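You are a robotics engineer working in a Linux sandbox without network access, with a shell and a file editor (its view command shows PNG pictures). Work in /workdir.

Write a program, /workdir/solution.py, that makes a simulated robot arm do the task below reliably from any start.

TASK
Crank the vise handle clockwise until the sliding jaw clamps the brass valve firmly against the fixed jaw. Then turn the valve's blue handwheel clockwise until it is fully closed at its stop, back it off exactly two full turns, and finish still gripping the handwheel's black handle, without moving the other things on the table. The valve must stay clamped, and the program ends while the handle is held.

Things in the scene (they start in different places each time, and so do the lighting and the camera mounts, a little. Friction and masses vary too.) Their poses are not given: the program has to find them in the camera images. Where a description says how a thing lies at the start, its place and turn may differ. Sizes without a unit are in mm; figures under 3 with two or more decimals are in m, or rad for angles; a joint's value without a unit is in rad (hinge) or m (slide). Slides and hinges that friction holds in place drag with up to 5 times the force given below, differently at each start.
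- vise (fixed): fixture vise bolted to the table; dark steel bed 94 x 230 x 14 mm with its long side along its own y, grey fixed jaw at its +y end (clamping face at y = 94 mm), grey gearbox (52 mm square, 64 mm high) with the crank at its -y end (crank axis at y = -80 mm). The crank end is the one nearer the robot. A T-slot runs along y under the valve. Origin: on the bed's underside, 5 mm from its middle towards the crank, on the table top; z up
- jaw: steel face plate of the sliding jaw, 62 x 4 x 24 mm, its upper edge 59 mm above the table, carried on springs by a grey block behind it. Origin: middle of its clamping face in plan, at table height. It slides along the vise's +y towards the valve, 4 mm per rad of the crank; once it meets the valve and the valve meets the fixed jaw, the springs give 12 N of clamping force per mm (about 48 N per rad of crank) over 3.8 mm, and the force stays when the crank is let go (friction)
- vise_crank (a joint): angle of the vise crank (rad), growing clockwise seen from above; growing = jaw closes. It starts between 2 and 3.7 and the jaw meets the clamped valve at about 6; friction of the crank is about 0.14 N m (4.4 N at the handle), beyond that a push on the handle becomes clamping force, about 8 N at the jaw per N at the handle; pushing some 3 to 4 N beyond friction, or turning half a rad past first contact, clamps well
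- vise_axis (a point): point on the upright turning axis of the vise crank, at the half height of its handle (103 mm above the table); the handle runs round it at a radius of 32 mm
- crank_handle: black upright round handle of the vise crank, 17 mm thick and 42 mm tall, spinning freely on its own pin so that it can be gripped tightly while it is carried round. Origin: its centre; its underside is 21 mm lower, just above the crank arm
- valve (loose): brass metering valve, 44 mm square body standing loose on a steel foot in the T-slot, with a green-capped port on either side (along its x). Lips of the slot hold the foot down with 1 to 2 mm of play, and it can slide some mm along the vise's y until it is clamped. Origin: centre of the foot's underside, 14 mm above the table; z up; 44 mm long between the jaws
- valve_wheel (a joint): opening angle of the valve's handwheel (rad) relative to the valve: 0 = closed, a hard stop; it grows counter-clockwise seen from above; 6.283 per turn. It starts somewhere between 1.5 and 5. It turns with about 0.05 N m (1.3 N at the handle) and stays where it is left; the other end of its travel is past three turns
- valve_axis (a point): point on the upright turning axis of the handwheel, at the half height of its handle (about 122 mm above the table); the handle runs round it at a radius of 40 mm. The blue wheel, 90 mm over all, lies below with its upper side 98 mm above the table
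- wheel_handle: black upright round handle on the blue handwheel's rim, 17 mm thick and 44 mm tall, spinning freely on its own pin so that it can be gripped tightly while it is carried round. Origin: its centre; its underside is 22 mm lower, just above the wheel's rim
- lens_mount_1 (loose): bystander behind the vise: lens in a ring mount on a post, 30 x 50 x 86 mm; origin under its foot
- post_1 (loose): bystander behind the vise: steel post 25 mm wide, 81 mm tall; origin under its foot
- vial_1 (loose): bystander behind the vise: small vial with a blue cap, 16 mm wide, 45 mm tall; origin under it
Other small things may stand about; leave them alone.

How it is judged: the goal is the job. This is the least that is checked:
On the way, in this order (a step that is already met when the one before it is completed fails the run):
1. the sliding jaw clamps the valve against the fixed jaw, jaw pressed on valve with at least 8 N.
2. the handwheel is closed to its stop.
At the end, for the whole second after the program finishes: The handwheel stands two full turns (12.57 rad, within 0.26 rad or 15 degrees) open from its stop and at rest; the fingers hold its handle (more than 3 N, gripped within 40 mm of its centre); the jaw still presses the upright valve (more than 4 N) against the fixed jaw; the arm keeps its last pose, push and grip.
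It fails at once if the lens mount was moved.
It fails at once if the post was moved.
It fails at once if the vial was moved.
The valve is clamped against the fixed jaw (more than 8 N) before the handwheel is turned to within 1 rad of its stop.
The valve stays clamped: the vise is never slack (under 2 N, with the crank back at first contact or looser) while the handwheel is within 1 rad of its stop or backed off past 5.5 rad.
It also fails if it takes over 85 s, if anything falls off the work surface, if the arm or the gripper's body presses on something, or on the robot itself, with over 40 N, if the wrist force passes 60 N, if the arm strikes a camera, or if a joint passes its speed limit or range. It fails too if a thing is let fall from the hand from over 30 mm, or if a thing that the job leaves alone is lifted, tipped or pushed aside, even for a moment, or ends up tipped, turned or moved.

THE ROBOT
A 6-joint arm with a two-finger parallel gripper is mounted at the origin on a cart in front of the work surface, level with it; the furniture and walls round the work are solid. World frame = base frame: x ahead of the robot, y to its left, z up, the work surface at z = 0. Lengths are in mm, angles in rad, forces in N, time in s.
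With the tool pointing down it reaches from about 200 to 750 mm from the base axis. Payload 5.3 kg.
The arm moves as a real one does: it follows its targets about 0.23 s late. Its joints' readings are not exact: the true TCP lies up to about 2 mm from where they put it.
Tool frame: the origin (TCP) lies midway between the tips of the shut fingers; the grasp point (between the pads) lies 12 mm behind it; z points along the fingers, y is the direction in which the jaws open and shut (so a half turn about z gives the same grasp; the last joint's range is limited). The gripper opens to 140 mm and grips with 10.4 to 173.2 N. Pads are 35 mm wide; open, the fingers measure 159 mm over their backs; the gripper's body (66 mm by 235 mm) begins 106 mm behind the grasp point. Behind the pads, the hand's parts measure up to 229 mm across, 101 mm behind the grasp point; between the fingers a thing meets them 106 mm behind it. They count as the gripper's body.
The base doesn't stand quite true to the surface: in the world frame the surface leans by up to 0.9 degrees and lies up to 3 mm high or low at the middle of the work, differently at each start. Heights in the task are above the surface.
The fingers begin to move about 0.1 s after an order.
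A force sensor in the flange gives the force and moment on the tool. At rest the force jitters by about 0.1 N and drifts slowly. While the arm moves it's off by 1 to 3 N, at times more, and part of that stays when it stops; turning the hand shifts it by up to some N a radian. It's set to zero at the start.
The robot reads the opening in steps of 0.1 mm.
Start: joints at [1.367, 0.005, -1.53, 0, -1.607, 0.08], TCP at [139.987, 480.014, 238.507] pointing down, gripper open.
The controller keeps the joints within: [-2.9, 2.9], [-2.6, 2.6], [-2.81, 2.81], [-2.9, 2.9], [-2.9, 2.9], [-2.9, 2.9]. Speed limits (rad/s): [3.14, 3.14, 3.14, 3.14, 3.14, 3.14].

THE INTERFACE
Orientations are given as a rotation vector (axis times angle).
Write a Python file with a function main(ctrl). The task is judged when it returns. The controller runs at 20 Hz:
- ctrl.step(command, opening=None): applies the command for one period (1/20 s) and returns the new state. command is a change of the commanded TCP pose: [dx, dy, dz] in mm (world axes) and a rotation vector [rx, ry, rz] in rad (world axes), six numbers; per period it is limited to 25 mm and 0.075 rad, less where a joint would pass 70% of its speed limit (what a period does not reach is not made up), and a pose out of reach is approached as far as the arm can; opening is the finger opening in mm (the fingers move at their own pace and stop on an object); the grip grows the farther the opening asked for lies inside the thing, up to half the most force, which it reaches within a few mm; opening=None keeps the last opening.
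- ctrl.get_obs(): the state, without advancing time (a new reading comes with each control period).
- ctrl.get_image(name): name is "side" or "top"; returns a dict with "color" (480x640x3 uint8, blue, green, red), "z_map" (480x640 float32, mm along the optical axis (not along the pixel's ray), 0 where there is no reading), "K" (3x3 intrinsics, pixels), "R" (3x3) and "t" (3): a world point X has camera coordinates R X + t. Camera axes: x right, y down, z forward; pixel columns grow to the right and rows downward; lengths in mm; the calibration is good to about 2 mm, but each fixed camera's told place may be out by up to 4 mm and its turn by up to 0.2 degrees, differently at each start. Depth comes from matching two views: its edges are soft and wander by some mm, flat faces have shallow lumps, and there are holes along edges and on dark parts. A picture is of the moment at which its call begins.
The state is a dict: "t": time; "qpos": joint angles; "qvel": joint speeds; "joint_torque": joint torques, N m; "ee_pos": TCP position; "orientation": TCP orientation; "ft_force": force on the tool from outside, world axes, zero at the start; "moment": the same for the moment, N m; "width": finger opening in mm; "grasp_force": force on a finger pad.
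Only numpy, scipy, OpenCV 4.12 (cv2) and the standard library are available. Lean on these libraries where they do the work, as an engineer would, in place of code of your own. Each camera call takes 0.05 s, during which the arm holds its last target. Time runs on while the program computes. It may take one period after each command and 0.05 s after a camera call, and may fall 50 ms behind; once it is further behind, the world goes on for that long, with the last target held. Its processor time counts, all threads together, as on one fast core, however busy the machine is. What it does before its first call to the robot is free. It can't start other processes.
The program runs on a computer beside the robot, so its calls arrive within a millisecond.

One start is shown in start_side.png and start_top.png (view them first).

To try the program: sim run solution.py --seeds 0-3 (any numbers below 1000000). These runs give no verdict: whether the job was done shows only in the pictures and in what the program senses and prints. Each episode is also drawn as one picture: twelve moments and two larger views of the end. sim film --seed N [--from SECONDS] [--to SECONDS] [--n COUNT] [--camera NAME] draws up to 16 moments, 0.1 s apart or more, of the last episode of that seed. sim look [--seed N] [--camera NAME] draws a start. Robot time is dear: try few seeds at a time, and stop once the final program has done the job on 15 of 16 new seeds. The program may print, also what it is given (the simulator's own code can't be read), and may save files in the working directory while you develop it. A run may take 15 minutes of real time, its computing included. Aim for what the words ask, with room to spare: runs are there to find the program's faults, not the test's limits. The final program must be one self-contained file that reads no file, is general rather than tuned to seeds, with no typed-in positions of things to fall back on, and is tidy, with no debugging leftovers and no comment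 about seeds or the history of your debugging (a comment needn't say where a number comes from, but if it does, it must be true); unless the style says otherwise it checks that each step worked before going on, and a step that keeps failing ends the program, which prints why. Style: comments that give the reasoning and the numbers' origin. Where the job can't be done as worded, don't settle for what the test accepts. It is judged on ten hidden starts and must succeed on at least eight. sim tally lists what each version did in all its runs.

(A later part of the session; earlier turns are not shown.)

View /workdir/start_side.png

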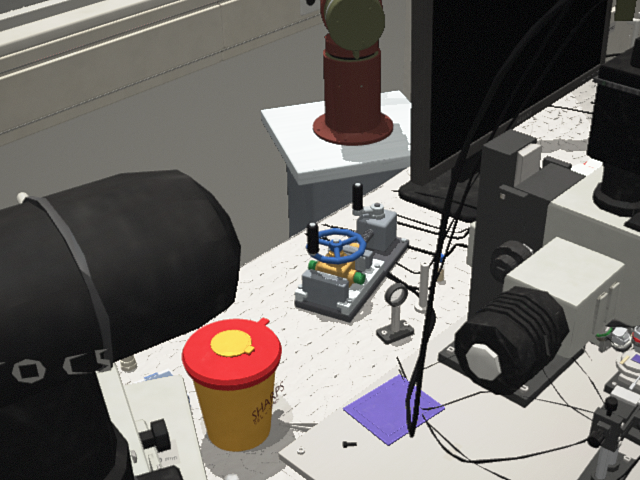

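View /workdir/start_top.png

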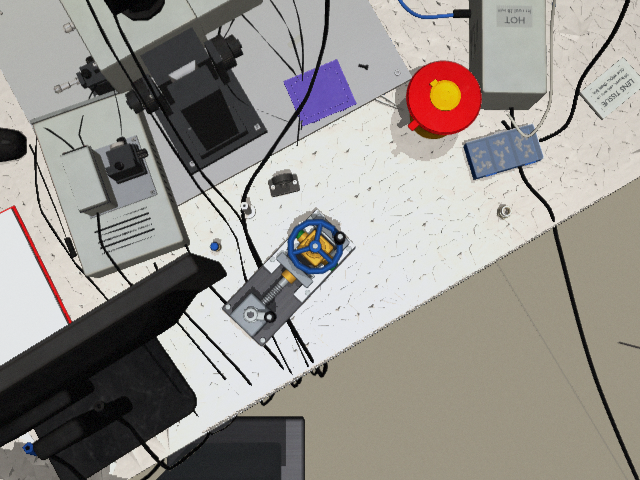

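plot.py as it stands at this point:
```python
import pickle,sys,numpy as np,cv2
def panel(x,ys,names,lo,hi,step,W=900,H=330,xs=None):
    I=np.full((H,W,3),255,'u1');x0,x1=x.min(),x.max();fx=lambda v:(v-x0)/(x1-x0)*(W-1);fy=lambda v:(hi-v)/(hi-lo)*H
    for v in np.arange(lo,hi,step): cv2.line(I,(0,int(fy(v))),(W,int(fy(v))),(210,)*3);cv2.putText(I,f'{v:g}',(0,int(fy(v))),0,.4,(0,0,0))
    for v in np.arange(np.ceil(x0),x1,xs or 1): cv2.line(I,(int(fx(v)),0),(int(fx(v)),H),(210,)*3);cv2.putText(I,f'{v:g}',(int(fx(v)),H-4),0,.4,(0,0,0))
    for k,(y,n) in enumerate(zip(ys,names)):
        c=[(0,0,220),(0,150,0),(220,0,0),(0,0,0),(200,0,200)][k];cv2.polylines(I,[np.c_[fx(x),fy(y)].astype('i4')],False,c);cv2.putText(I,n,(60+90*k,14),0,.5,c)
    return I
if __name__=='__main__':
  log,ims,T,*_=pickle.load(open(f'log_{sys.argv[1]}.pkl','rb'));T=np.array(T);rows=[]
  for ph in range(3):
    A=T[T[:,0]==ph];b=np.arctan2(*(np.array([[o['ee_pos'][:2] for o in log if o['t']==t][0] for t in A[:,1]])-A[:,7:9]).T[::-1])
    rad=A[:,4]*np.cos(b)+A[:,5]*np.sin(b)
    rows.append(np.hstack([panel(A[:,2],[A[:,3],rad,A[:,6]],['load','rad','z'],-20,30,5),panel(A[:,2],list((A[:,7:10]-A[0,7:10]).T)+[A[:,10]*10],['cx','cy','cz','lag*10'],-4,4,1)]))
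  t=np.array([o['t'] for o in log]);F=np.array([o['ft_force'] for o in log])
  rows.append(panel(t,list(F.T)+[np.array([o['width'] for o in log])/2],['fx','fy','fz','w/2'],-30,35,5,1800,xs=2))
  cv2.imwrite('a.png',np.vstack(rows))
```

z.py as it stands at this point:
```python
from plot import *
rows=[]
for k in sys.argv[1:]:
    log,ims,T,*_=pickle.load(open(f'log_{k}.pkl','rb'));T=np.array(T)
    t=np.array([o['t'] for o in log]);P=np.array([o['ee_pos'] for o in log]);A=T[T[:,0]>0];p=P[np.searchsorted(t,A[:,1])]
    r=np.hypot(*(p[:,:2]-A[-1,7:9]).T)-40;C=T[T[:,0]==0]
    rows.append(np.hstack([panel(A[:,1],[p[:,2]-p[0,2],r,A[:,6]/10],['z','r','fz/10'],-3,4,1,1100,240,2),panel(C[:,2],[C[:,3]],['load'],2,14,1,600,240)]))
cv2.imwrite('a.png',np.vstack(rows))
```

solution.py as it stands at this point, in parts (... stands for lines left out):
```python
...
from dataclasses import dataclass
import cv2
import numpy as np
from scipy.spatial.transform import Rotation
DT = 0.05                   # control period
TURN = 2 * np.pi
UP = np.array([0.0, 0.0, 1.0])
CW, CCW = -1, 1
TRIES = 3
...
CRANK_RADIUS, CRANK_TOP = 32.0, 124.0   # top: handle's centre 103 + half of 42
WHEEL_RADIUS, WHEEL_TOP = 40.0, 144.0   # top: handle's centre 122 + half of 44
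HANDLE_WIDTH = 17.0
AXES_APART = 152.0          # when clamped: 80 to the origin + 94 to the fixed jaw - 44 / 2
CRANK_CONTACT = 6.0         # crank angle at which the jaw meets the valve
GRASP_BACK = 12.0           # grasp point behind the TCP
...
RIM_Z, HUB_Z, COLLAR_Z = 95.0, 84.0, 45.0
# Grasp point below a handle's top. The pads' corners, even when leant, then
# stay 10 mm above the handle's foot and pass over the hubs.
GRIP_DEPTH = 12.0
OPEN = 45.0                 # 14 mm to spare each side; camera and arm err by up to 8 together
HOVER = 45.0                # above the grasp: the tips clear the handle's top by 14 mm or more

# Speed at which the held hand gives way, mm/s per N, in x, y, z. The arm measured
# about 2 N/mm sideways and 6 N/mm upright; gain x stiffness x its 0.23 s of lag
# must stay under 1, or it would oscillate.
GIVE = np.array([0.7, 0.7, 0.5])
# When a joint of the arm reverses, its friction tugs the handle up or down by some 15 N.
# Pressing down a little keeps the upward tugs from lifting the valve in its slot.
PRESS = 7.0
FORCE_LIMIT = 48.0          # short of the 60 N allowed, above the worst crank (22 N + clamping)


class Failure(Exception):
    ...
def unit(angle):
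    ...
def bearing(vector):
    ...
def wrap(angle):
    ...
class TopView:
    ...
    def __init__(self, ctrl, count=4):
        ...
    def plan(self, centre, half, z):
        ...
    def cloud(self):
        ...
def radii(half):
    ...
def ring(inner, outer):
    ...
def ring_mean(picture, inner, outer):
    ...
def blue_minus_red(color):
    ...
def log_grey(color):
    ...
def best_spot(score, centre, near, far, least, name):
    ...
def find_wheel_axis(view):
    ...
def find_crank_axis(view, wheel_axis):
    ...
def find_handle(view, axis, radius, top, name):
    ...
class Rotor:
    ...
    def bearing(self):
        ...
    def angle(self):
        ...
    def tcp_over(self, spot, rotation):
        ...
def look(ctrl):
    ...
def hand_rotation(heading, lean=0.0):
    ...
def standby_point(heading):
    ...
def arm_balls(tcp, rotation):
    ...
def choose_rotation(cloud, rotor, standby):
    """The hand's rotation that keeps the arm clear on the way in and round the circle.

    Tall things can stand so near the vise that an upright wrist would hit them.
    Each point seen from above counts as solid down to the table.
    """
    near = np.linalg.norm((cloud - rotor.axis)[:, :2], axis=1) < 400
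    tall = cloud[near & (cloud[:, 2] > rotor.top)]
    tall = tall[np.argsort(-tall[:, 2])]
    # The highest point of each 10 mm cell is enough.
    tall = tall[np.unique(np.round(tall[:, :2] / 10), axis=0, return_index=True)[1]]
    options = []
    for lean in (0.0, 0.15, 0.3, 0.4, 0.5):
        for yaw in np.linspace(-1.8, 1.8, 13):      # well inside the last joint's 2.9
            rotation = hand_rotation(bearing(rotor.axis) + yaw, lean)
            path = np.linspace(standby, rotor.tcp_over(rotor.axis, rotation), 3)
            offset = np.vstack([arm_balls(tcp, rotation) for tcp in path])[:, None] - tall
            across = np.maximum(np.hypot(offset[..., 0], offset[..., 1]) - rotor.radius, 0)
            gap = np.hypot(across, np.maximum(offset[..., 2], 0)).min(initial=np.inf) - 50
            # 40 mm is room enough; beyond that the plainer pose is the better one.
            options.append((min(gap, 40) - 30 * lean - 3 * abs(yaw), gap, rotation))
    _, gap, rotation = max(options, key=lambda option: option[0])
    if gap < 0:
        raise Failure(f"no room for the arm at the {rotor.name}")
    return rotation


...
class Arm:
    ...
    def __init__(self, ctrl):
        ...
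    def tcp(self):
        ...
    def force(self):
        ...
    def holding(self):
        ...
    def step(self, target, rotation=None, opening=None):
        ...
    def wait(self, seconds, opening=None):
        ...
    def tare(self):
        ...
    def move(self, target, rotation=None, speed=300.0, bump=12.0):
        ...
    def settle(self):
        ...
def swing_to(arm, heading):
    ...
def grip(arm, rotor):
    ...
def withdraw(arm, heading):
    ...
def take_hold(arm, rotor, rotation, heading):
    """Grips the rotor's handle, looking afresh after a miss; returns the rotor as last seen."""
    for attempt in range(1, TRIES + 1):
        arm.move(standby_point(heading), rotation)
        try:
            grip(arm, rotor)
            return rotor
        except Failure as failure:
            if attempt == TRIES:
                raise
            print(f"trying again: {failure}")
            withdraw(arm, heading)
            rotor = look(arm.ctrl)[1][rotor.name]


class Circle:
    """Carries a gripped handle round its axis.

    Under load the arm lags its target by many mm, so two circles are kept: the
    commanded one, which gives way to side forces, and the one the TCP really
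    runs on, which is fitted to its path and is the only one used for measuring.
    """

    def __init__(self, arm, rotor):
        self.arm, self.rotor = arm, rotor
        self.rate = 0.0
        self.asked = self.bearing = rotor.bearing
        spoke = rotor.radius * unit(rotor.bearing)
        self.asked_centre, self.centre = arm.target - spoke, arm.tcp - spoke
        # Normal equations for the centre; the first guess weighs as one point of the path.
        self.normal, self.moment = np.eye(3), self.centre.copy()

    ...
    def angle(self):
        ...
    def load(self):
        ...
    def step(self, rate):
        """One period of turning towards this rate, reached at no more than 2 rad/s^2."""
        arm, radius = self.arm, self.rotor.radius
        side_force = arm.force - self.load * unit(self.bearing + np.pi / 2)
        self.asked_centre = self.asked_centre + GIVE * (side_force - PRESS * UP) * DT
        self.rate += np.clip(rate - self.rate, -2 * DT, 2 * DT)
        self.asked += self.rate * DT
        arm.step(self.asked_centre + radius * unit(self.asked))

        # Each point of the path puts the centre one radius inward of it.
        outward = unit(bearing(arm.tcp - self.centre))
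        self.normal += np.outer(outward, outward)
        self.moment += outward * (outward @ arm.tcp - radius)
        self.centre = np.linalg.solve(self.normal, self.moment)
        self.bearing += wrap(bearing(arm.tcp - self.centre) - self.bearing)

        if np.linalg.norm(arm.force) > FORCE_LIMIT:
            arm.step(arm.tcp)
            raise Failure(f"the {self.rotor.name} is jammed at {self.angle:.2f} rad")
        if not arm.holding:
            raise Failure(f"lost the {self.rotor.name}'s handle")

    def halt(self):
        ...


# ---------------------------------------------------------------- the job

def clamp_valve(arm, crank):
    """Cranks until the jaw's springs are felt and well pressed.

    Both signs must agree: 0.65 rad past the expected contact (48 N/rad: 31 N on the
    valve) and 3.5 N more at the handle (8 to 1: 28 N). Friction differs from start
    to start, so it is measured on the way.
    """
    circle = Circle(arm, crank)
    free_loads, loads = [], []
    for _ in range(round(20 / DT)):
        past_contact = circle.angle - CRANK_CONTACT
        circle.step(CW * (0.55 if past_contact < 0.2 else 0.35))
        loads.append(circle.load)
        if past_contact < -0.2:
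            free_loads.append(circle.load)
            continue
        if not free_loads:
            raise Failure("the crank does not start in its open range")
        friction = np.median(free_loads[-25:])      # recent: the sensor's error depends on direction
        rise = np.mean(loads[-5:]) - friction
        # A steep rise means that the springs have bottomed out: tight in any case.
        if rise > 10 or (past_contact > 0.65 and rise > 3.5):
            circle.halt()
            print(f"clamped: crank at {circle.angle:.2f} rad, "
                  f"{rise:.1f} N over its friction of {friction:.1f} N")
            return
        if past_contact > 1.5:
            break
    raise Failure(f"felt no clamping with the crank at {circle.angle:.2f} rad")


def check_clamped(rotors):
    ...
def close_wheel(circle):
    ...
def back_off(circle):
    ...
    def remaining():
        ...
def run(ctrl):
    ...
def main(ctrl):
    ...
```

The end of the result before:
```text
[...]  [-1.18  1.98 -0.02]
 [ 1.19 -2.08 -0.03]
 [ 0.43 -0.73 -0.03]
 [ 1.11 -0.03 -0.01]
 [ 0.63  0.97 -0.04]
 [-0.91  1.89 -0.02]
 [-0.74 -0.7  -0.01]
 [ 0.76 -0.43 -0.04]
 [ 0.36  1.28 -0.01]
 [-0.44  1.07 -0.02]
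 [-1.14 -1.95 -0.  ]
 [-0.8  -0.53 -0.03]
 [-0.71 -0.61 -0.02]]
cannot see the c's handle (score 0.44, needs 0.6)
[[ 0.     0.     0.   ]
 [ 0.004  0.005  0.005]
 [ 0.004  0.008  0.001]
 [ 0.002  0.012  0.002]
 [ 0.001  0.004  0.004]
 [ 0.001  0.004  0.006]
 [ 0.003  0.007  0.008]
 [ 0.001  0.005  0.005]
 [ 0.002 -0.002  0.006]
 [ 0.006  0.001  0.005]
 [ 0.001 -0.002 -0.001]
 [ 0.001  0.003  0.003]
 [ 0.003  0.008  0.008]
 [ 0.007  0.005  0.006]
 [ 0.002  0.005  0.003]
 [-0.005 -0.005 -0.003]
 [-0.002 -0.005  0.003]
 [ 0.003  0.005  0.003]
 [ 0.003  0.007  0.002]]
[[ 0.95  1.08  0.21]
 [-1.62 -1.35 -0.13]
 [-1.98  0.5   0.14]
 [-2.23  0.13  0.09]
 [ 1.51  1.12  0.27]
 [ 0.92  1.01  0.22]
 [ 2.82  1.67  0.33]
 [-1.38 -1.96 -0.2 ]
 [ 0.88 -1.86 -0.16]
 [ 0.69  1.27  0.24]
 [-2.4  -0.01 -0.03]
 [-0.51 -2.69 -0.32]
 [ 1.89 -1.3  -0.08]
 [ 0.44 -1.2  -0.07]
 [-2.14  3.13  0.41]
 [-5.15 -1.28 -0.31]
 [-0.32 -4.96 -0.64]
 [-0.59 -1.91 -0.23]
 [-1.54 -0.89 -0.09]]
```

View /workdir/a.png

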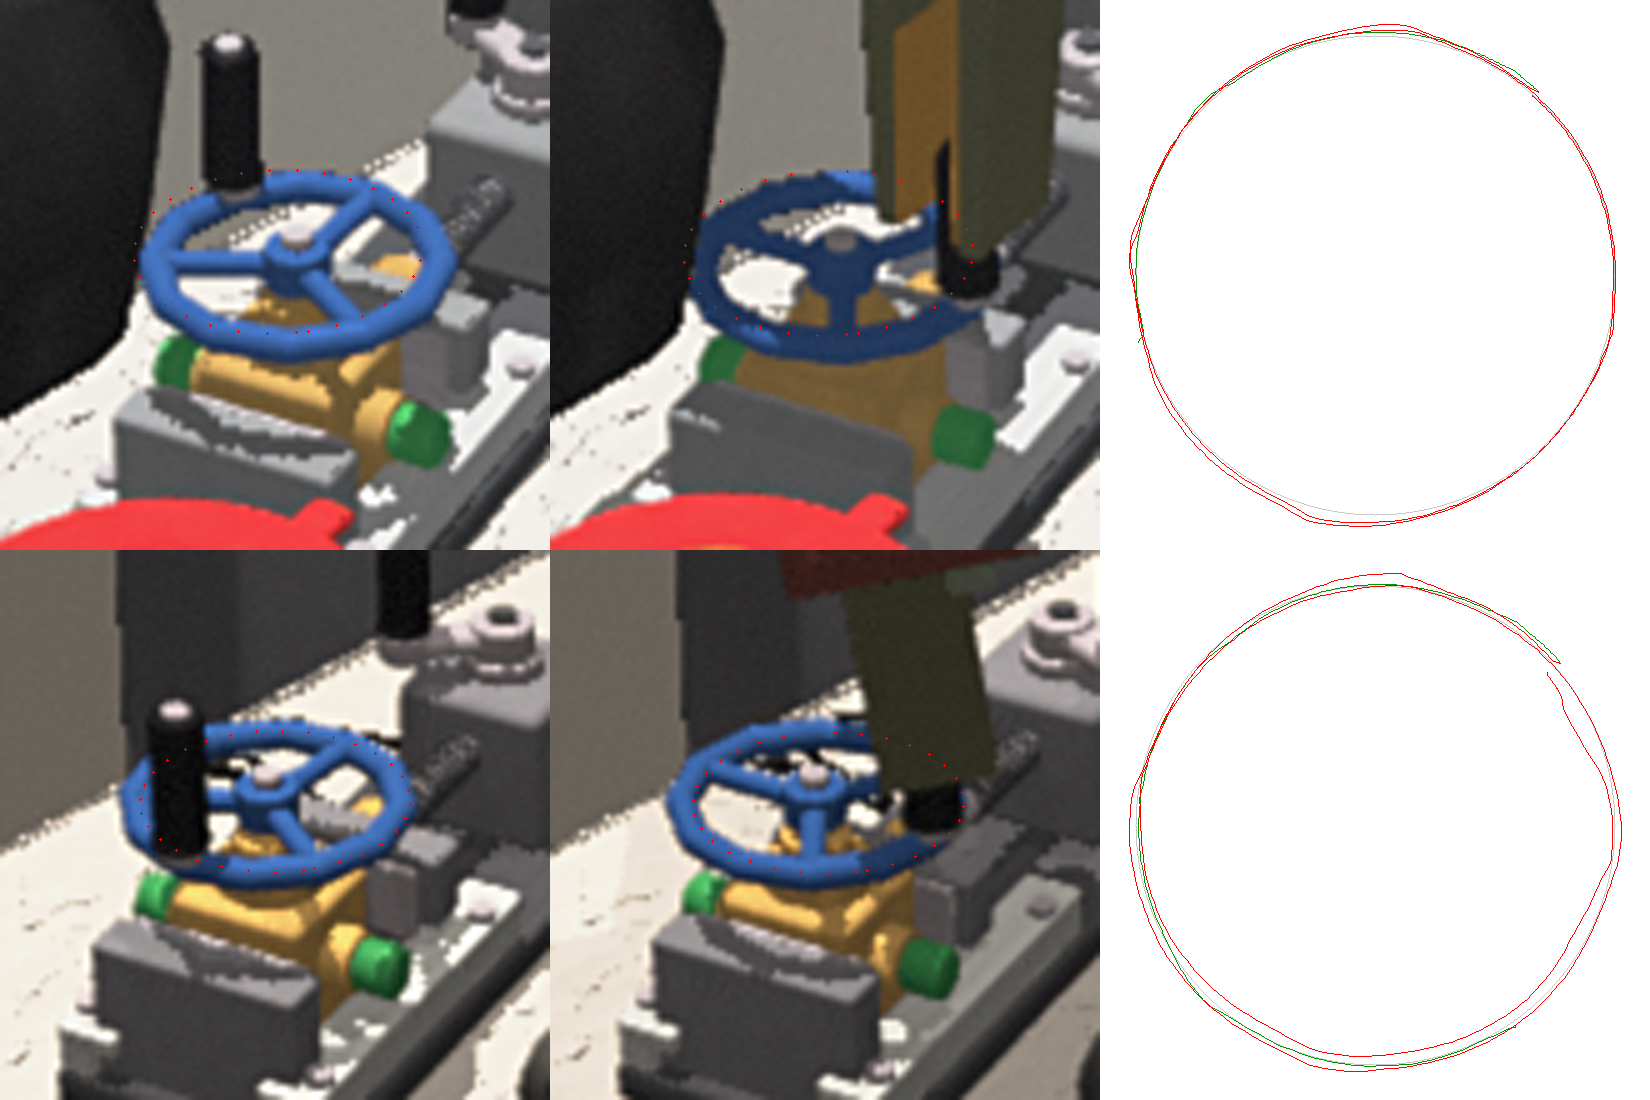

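```bash
cd /workdir; python3 plot.py 218272
```

View /workdir/a.png

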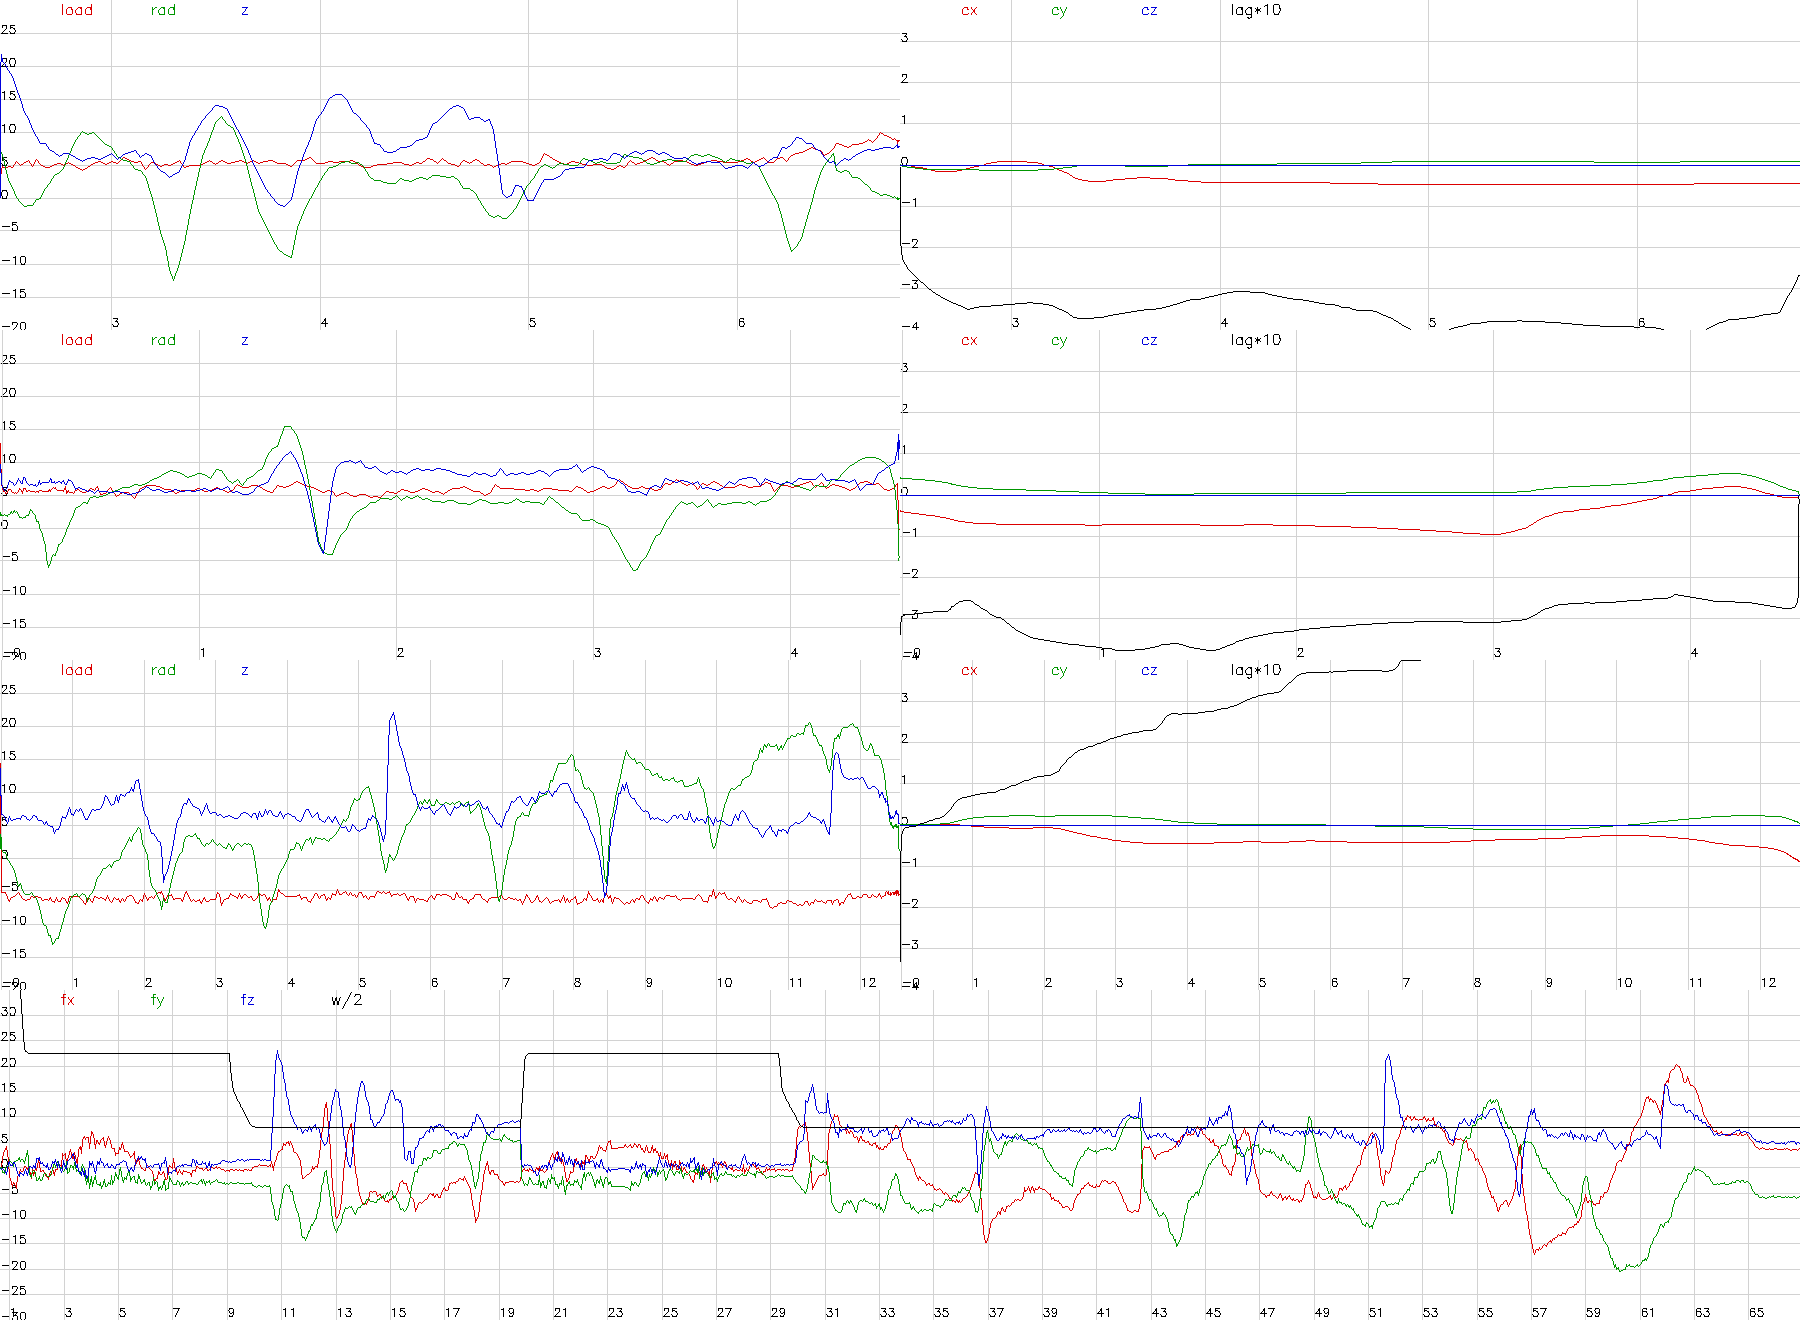

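```bash
cd /workdir; python3 - <<'E'
s=open('solution.py').read()
def rep(a,b):
    global s
    assert a in s,a
    s=s.replace(a,b)
rep("""    Under load the arm lags its target by many mm, so two circles are kept: the
    commanded one, which gives way to side forces, and the one the TCP really
    runs on, which is fitted to its path and is the only one used for measuring.
""","""    Under load the arm flexes by several mm, so its target says little about where
    the handle is. The circle is fitted to the TCP's measured path instead, and the
    target is moved along that circle's tangent while it gives way to side forces.
""")
rep("""        self.asked = self.bearing = rotor.bearing
        spoke = rotor.radius * unit(rotor.bearing)
        self.asked_centre, self.centre = arm.target - spoke, arm.tcp - spoke
""","""        self.bearing = rotor.bearing
        self.centre = arm.tcp - rotor.radius * unit(rotor.bearing)
""")
rep("""        side_force = arm.force - self.load * unit(self.bearing + np.pi / 2)
        self.asked_centre = self.asked_centre + GIVE * (side_force - PRESS * UP) * DT
        self.rate += np.clip(rate - self.rate, -2 * DT, 2 * DT)
        self.asked += self.rate * DT
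        arm.step(self.asked_centre + radius * unit(self.asked))
""","""        self.rate += np.clip(rate - self.rate, -2 * DT, 2 * DT)
        # The tangent where the handle will be when this order takes effect.
        tangent = unit(self.bearing + self.rate * LAG + np.pi / 2)
        side_force = arm.force - self.load * unit(self.bearing + np.pi / 2) - PRESS * UP
        arm.step(arm.target + (self.rate * radius * tangent + GIVE * side_force) * DT)
""")
rep("TURN = 2","LAG = 0.23                  # the arm follows its targets this late\nTURN = 2")
rep("[0.7, 0.7, 0.5]","[0.55, 0.55, 0.4]")
rep("""gain x stiffness x its 0.23 s of lag
# must stay under 1, or it would oscillate.""","""gain x stiffness x lag must stay well
# under 1, or it rings.""")
open('solution.py','w').write(s)
w=open('wrap.txt').read()
w=w.replace("self.asked-self.bearing","(self.arm.target-self.arm.tcp)@unit(self.bearing+np.pi/2)/self.rotor.radius")
open('wrap.txt','w').write(w)
E
cat solution.py wrap.txt > dev.py; sim run dev.py --seeds 3,5 ; python3 z.py 217380 218272; cp a.png b.png; python3 plot.py 218272
```

View /workdir/a.png

View /workdir/b.png

```text
seed 3: ran (59.68 s, 0.53 s of it while the program computed)
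  peaks (forces smoothed over 0.04 s; joint_speed as a share of its limit): {'wrist_N': 24.31, 'joint_speed': 0.48}
  printed:
     look [ 462. -244.] [ 574. -341.] angles 3.63 2.51 apart 147.9 [0.87, 0.65, 0.67, 1.27, 1.25]
     grip t 10.4 shift [-0.2  0.5  0.2] F [-2.6  1.8  6.7] lean 0.15 q [-0.57  0.01 -1.8   0.15 -1.29 -1.33]
    clamped: crank at 7.02 rad, 3.6 N over its friction of 5.9 N
     look [ 463. -243.] [ 577. -343.] angles 0.52 2.54 apart 151.2 [0.88, 0.65, 0.66, 1.24, 1.24]
     grip t 27.3 shift [1.  0.8 0.3] F [-0.4  0.5  9.5] lean 0.0 q [-0.52  0.39 -1.33 -0.   -1.43  0.32]
    closed: stop felt at -0.02 rad, friction 4.0 N
    done: wheel 12.57 rad open, handle held
     after: drift [ 0.02 -0.02 -0.01] grip 86 z range on wheel -0.25 1.5 Fz -13.0 24.0
    log 217380
seed 5: ran (68.38 s, 0.58 s of it while the program computed)
  peaks (forces smoothed over 0.04 s; joint_speed as a share of its limit): {'wrist_N': 22.44, 'joint_speed': 0.59}
  printed:
     look [ 439. -122.] [ 538. -230.] angles 2.46 4.56 apart 147.0 [0.87, 0.65, 0.76, 1.29, 1.33]
     grip t 10.3 shift [0.2 0.4 0.5] F [ 0.8 -0.6  0.1] lean 0.5 q [-0.71 -0.06 -1.93  0.51 -1.35 -1.78]
    clamped: crank at 6.75 rad, 3.8 N over its friction of 5.1 N
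     look [ 438. -122.] [ 541. -233.] angles 0.53 4.55 apart 151.3 [0.86, 0.63, 0.71, 1.3, 1.41]
     grip t 30.6 shift [ 2.1 -0.4  0.2] F [ 1.3  1.6 14.3] lean 0.15 q [-0.47  0.39 -1.32  0.15 -1.48 -1.89]
    closed: stop felt at -0.02 rad, friction 5.8 N
    done: wheel 12.57 rad open, handle held
     after: drift [ 0.03 -0.01  0.02] grip 87 z range on wheel -0.29 1.23 Fz -3.0 21.0
    log 218272
seed 3 drawn, picture: /workdir/pics/film_18_3.png
seed 5 drawn, picture: /workdir/pics/film_18_5.png
2 run
```

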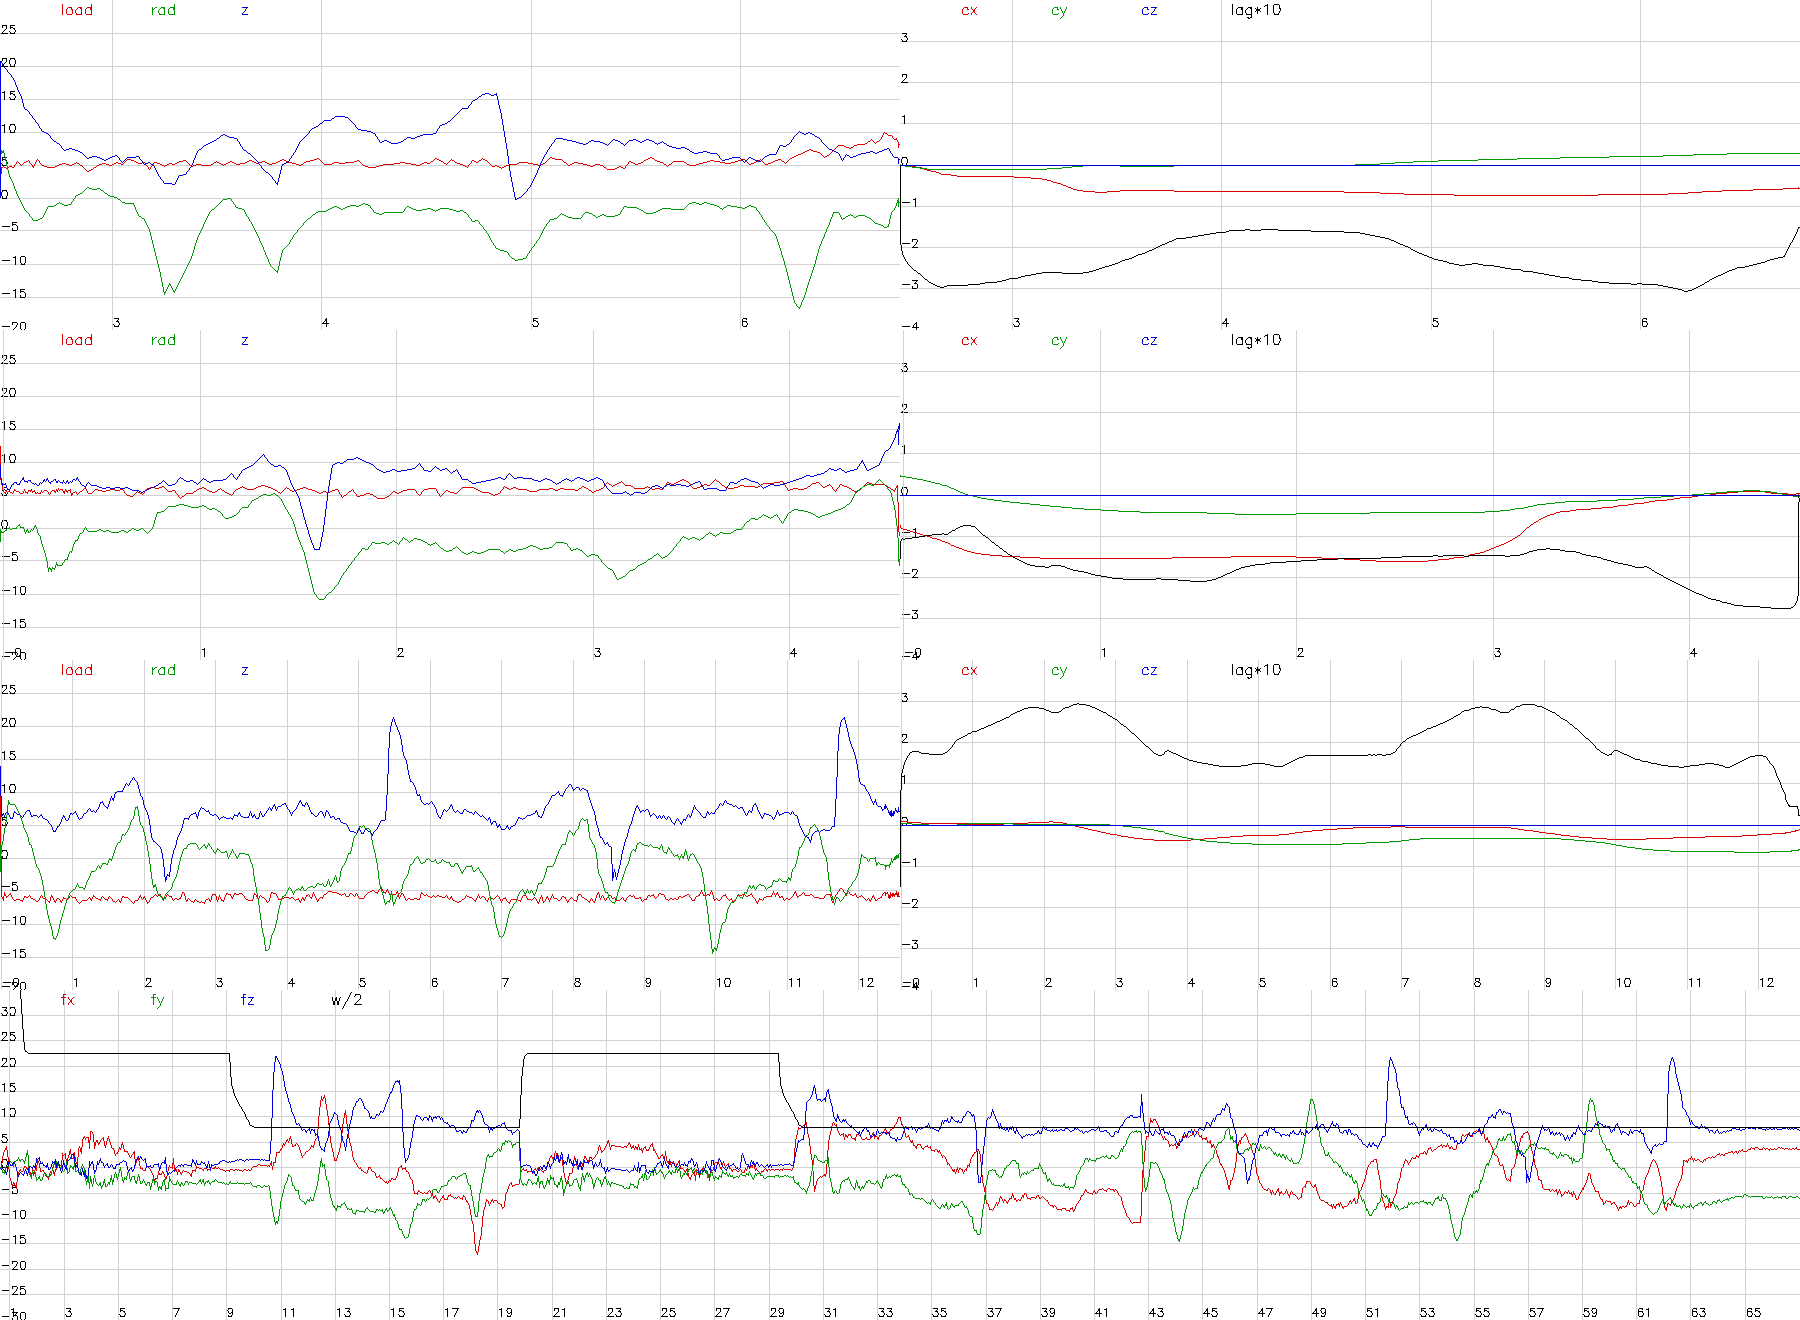

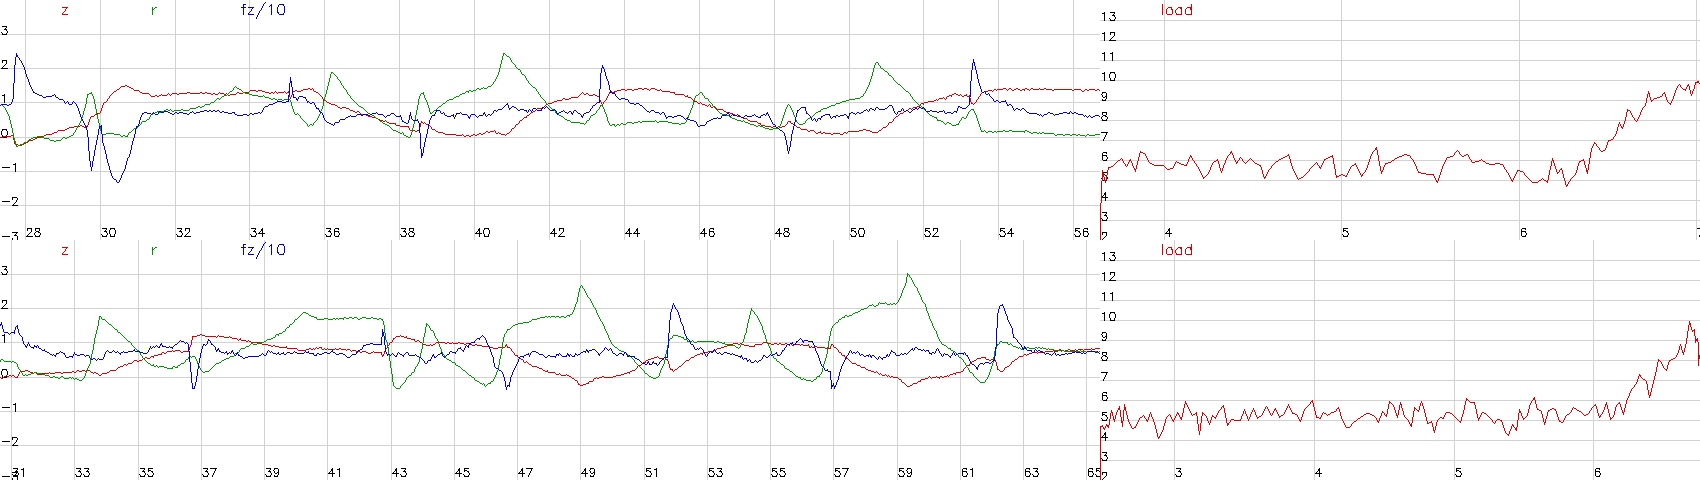

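```bash
cd /workdir; python3 - <<'E'
s=open('solution.py').read()
def rep(a,b):
    global s
    assert a in s,a
    s=s.replace(a,b)
rep("""        # The tangent where the handle will be when this order takes effect.
        tangent = unit(self.bearing + self.rate * LAG + np.pi / 2)
""","""        along = self.rate * np.cross(UP, arm.target - self.centre)
""")
rep("(self.rate * radius * tangent + GIVE","(along + GIVE")
rep("LAG = 0.23                  # the arm follows its targets this late\n","")
rep("""gain x stiffness x lag must stay well
# under 1, or it rings.""","""gain x stiffness x its 0.23 s of lag
# must stay well under 1, or it rings.""")
rep("target is moved along that circle's tangent while","target is swung about the fitted centre while")
rep("past_contact > 0.65 and rise > 3.5","past_contact > 0.7 and rise > 2.5")
rep("""    Both signs must agree: 0.65 rad past the expected contact (48 N/rad: 31 N on the
    valve) and 3.5 N more at the handle (8 to 1: 28 N). Friction differs from start
    to start, so it is measured on the way.""","""    The aim is 0.7 rad past contact: 34 N on the valve at 48 N/rad, about all that the
    crank's friction holds (4.4 N x 8). That costs 4 N more at the handle, of which
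    2.5 N must be felt, as the sensor errs. Friction varies, so it is measured on the way.""")
open('solution.py','w').write(s)
E
cat solution.py wrap.txt | sed 's/options.append((min(gap, 40) - 30 \* lean - 3 \* abs(yaw), gap, rotation))/options.append((min(gap, 40) - 30 * lean - 3 * abs(yaw), gap, rotation)); GG[id(rotation)]=(lean,round(float(yaw),1),round(gap))/' > per_dev.py
cat >> per_dev.py <<'E'
GG={}
def main(ctrl):
    v,r=look(ctrl);h=bearing(r['wheel'].axis)-.15;c=v.cloud()
    print('   ',[GG[id(choose_rotation(c,x,standby_point(h)))] for x in r.values()])
E
sim run per_dev.py --seeds 10-39 | grep -v -e peaks -e printed -e ': ran' | paste - -; cat solution.py wrap.txt > dev.py; sim run dev.py --seeds 6
```

```text
     look [ 453. -182.] [ 547. -294.] angles 3.42 2.57 apart 146.4 [0.82, 0.62, 0.54, 0.89, 0.91]	        [(0.3, 1.2, 53), (0.0, -0.6, 36)]
     look [ 440. -162.] [ 533. -280.] angles 2.93 3.15 apart 150.2 [0.87, 0.63, 0.7, 1.33, 1.4]	        [(0.3, 1.2, 43), (0.15, 1.2, 58)]
     look [ 438. -220.] [ 535. -333.] angles 3.59 4.73 apart 148.3 [0.88, 0.63, 0.73, 1.45, 1.33]	        [(0.15, 1.5, 43), (0.0, -0.0, 39)]
     look [ 456. -245.] [ 559. -357.] angles 3.3 4.94 apart 152.1 [0.8, 0.56, 0.6, 0.93, 0.85]	        [(0.15, 1.2, 45), (0.0, -0.0, 50)]
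     look [ 486. -238.] [ 607. -324.] angles 3.55 3.4 apart 148.7 [0.88, 0.67, 0.75, 1.28, 1.19]	        [(0.15, 1.2, 46), (0.0, -0.6, 38)]
     look [ 473. -206.] [ 563. -322.] angles 3.49 3.13 apart 146.8 [0.78, 0.44, 0.52, 0.82, 0.78]	        [(0.3, 1.2, 58), (0.0, -0.6, 46)]
     look [ 440. -155.] [ 542. -260.] angles 2.49 3.43 apart 146.3 [0.89, 0.66, 0.71, 1.34, 1.36]	        [(0.3, 1.2, 39), (0.15, 1.2, 41)]
     look [ 516. -229.] [ 620. -335.] angles 2.93 3.08 apart 148.4 [0.64, 0.64, 0.64, 0.83, 0.82]	        [(0.15, 1.5, 43), (0.15, 0.9, 55)]
     look [ 494. -179.] [ 587. -295.] angles 3.07 4.23 apart 148.9 [0.84, 0.65, 0.66, 1.37, 1.28]	        [(0.3, 1.5, 46), (0.15, 0.9, 53)]
     look [ 480. -186.] [ 572. -303.] angles 2.15 4.15 apart 149.0 [0.86, 0.63, 0.62, 1.01, 1.32]	        [(0.3, 1.2, 47), (0.0, -0.6, 37)]
     look [ 477. -230.] [ 587. -329.] angles 3.03 3.39 apart 147.8 [0.83, 0.66, 0.67, 1.21, 0.7]	        [(0.15, 1.5, 43), (0.0, -0.3, 40)]
     look [ 482. -133.] [ 577. -252.] angles 3.07 3.04 apart 152.0 [0.82, 0.57, 0.47, 0.74, 0.92]	        [(0.5, 1.8, 38), (0.15, 1.5, 49)]
     look [ 483. -240.] [ 599. -336.] angles 2.32 1.71 apart 150.5 [0.87, 0.65, 0.67, 1.36, 1.26]	        [(0.15, 1.2, 41), (0.0, -0.3, 43)]
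     look [ 480. -265.] [ 576. -381.] angles 3.14 3.38 apart 150.5 [0.88, 0.68, 0.52, 1.27, 1.14]	        [(0.15, 0.9, 45), (0.0, -0.0, 64)]
     look [ 443. -227.] [ 553. -328.] angles 2.75 3.98 apart 149.2 [0.86, 0.33, 0.69, 1.34, 1.3]	        [(0.15, 1.5, 40), (0.0, -0.3, 44)]
     look [ 479. -219.] [ 583. -323.] angles 2.23 3.85 apart 147.8 [0.78, 0.58, 0.55, 0.79, 0.79]	        [(0.15, 1.8, 40), (0.0, -0.6, 44)]
     look [ 442. -145.] [ 559. -237.] angles 3.55 4.03 apart 148.4 [0.82, 0.56, 0.58, 1.02, 0.85]	        [(0.3, 1.2, 39), (0.15, 1.5, 49)]
     look [ 440. -130.] [ 545. -238.] angles 3.49 1.62 apart 150.5 [0.89, 0.64, 0.68, 1.38, 1.33]	        [(0.4, 1.2, 34), (0.15, 1.5, 39)]
     look [ 503. -253.] [ 593. -370.] angles 2.62 2.26 apart 147.4 [0.88, 0.66, 0.81, 1.35, 1.25]	        [(0.15, 1.2, 54), (0.0, -0.0, 51)]
     look [ 462. -153.] [ 561. -259.] angles 2.54 3.2 apart 144.9 [0.86, 0.66, 0.73, 1.52, 1.54]	        [(0.3, 1.5, 39), (0.15, 1.2, 39)]
     look [ 487. -271.] [ 601. -370.] angles 3.03 1.81 apart 150.5 [0.87, 0.63, 0.75, 1.27, 1.08]	        [(0.15, 0.9, 41), (0.0, -0.0, 49)]
     look [ 509. -215.] [ 615. -315.] angles 3.08 3.55 apart 146.4 [0.87, 0.68, 0.66, 1.31, 1.1]	        [(0.15, 1.8, 42), (0.15, 0.9, 48)]
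     look [ 491. -192.] [ 595. -301.] angles 3.53 1.54 apart 150.5 [0.9, 0.65, 0.65, 1.55, 1.32]	        [(0.3, 1.2, 45), (0.15, 0.9, 60)]
     look [ 476. -155.] [ 576. -264.] angles 2.13 4.77 apart 147.8 [0.9, 0.65, 0.32, 1.38, 1.44]	        [(0.4, 1.2, 47), (0.15, 1.2, 44)]
     look [ 411. -177.] [ 527. -274.] angles 2.51 3.84 apart 150.6 [0.71, 0.52, 0.58, 0.81, 0.77]	        [(0.3, 0.9, 47), (0.15, 1.2, 45)]
     look [ 472. -213.] [ 594. -294.] angles 2.27 2.93 apart 146.4 [0.5, 0.49, 0.51, 0.72, 0.73]	        [(0.3, 1.2, 58), (0.15, 0.9, 52)]
     look [ 460. -135.] [ 565. -239.] angles 3.06 1.57 apart 148.5 [0.83, 0.55, 0.61, 0.92, 0.85]	        [(0.5, 1.2, 39), (0.15, 1.5, 38)]
     look [ 418. -167.] [ 533. -259.] angles 3.09 2.85 apart 147.6 [0.87, 0.63, 0.68, 1.34, 1.45]	        [(0.3, 0.9, 55), (0.15, 1.2, 45)]
     look [ 472. -185.] [ 583. -278.] angles 3.12 2.17 apart 145.1 [0.85, 0.57, 0.59, 0.9, 0.94]	        [(0.3, 1.2, 53), (0.15, 0.9, 45)]
     look [ 440. -187.] [ 542. -296.] angles 2.41 2.92 apart 149.7 [0.87, 0.64, 0.74, 1.32, 1.4]	        [(0.3, 1.2, 47), (0.15, 1.2, 60)]
30 run	
seed 6: ran (60.07 s, 0.52 s of it while the program computed)
  peaks (forces smoothed over 0.04 s; joint_speed as a share of its limit): {'wrist_N': 38.66, 'joint_speed': 0.56}
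  printed:
     look [ 459. -215.] [ 564. -321.] angles 2.2 2.16 apart 149.9 [0.8, 0.43, 0.61, 0.87, 0.82]
     grip t 10.2 shift [ 0.7  2.4 -0. ] F [-4.6  2.5 17.2] lean 0.3 q [-0.62 -0.04 -1.86  0.29 -1.19 -1.18]
    clamped: crank at 6.82 rad, 3.1 N over its friction of 4.9 N
     look [ 459. -215.] [ 566. -323.] angles 0.56 2.13 apart 152.7 [0.79, 0.33, 0.61, 0.84, 0.84]
     grip t 28.9 shift [ 0.6 -0.1  0.5] F [-0.3 -0.6  1.2] lean 0.0 q [-0.47  0.31 -1.42 -0.   -1.4   0.65]
    closed: stop felt at -0.02 rad, friction 6.0 N
    done: wheel 12.57 rad open, handle held
     after: drift [-0.01  0.01  0.02] grip 87 z range on wheel -1.29 0.25 Fz -8.0 35.0
    log 247611
seed 6 drawn, picture: /workdir/pics/film_49_6.png
1 run
```

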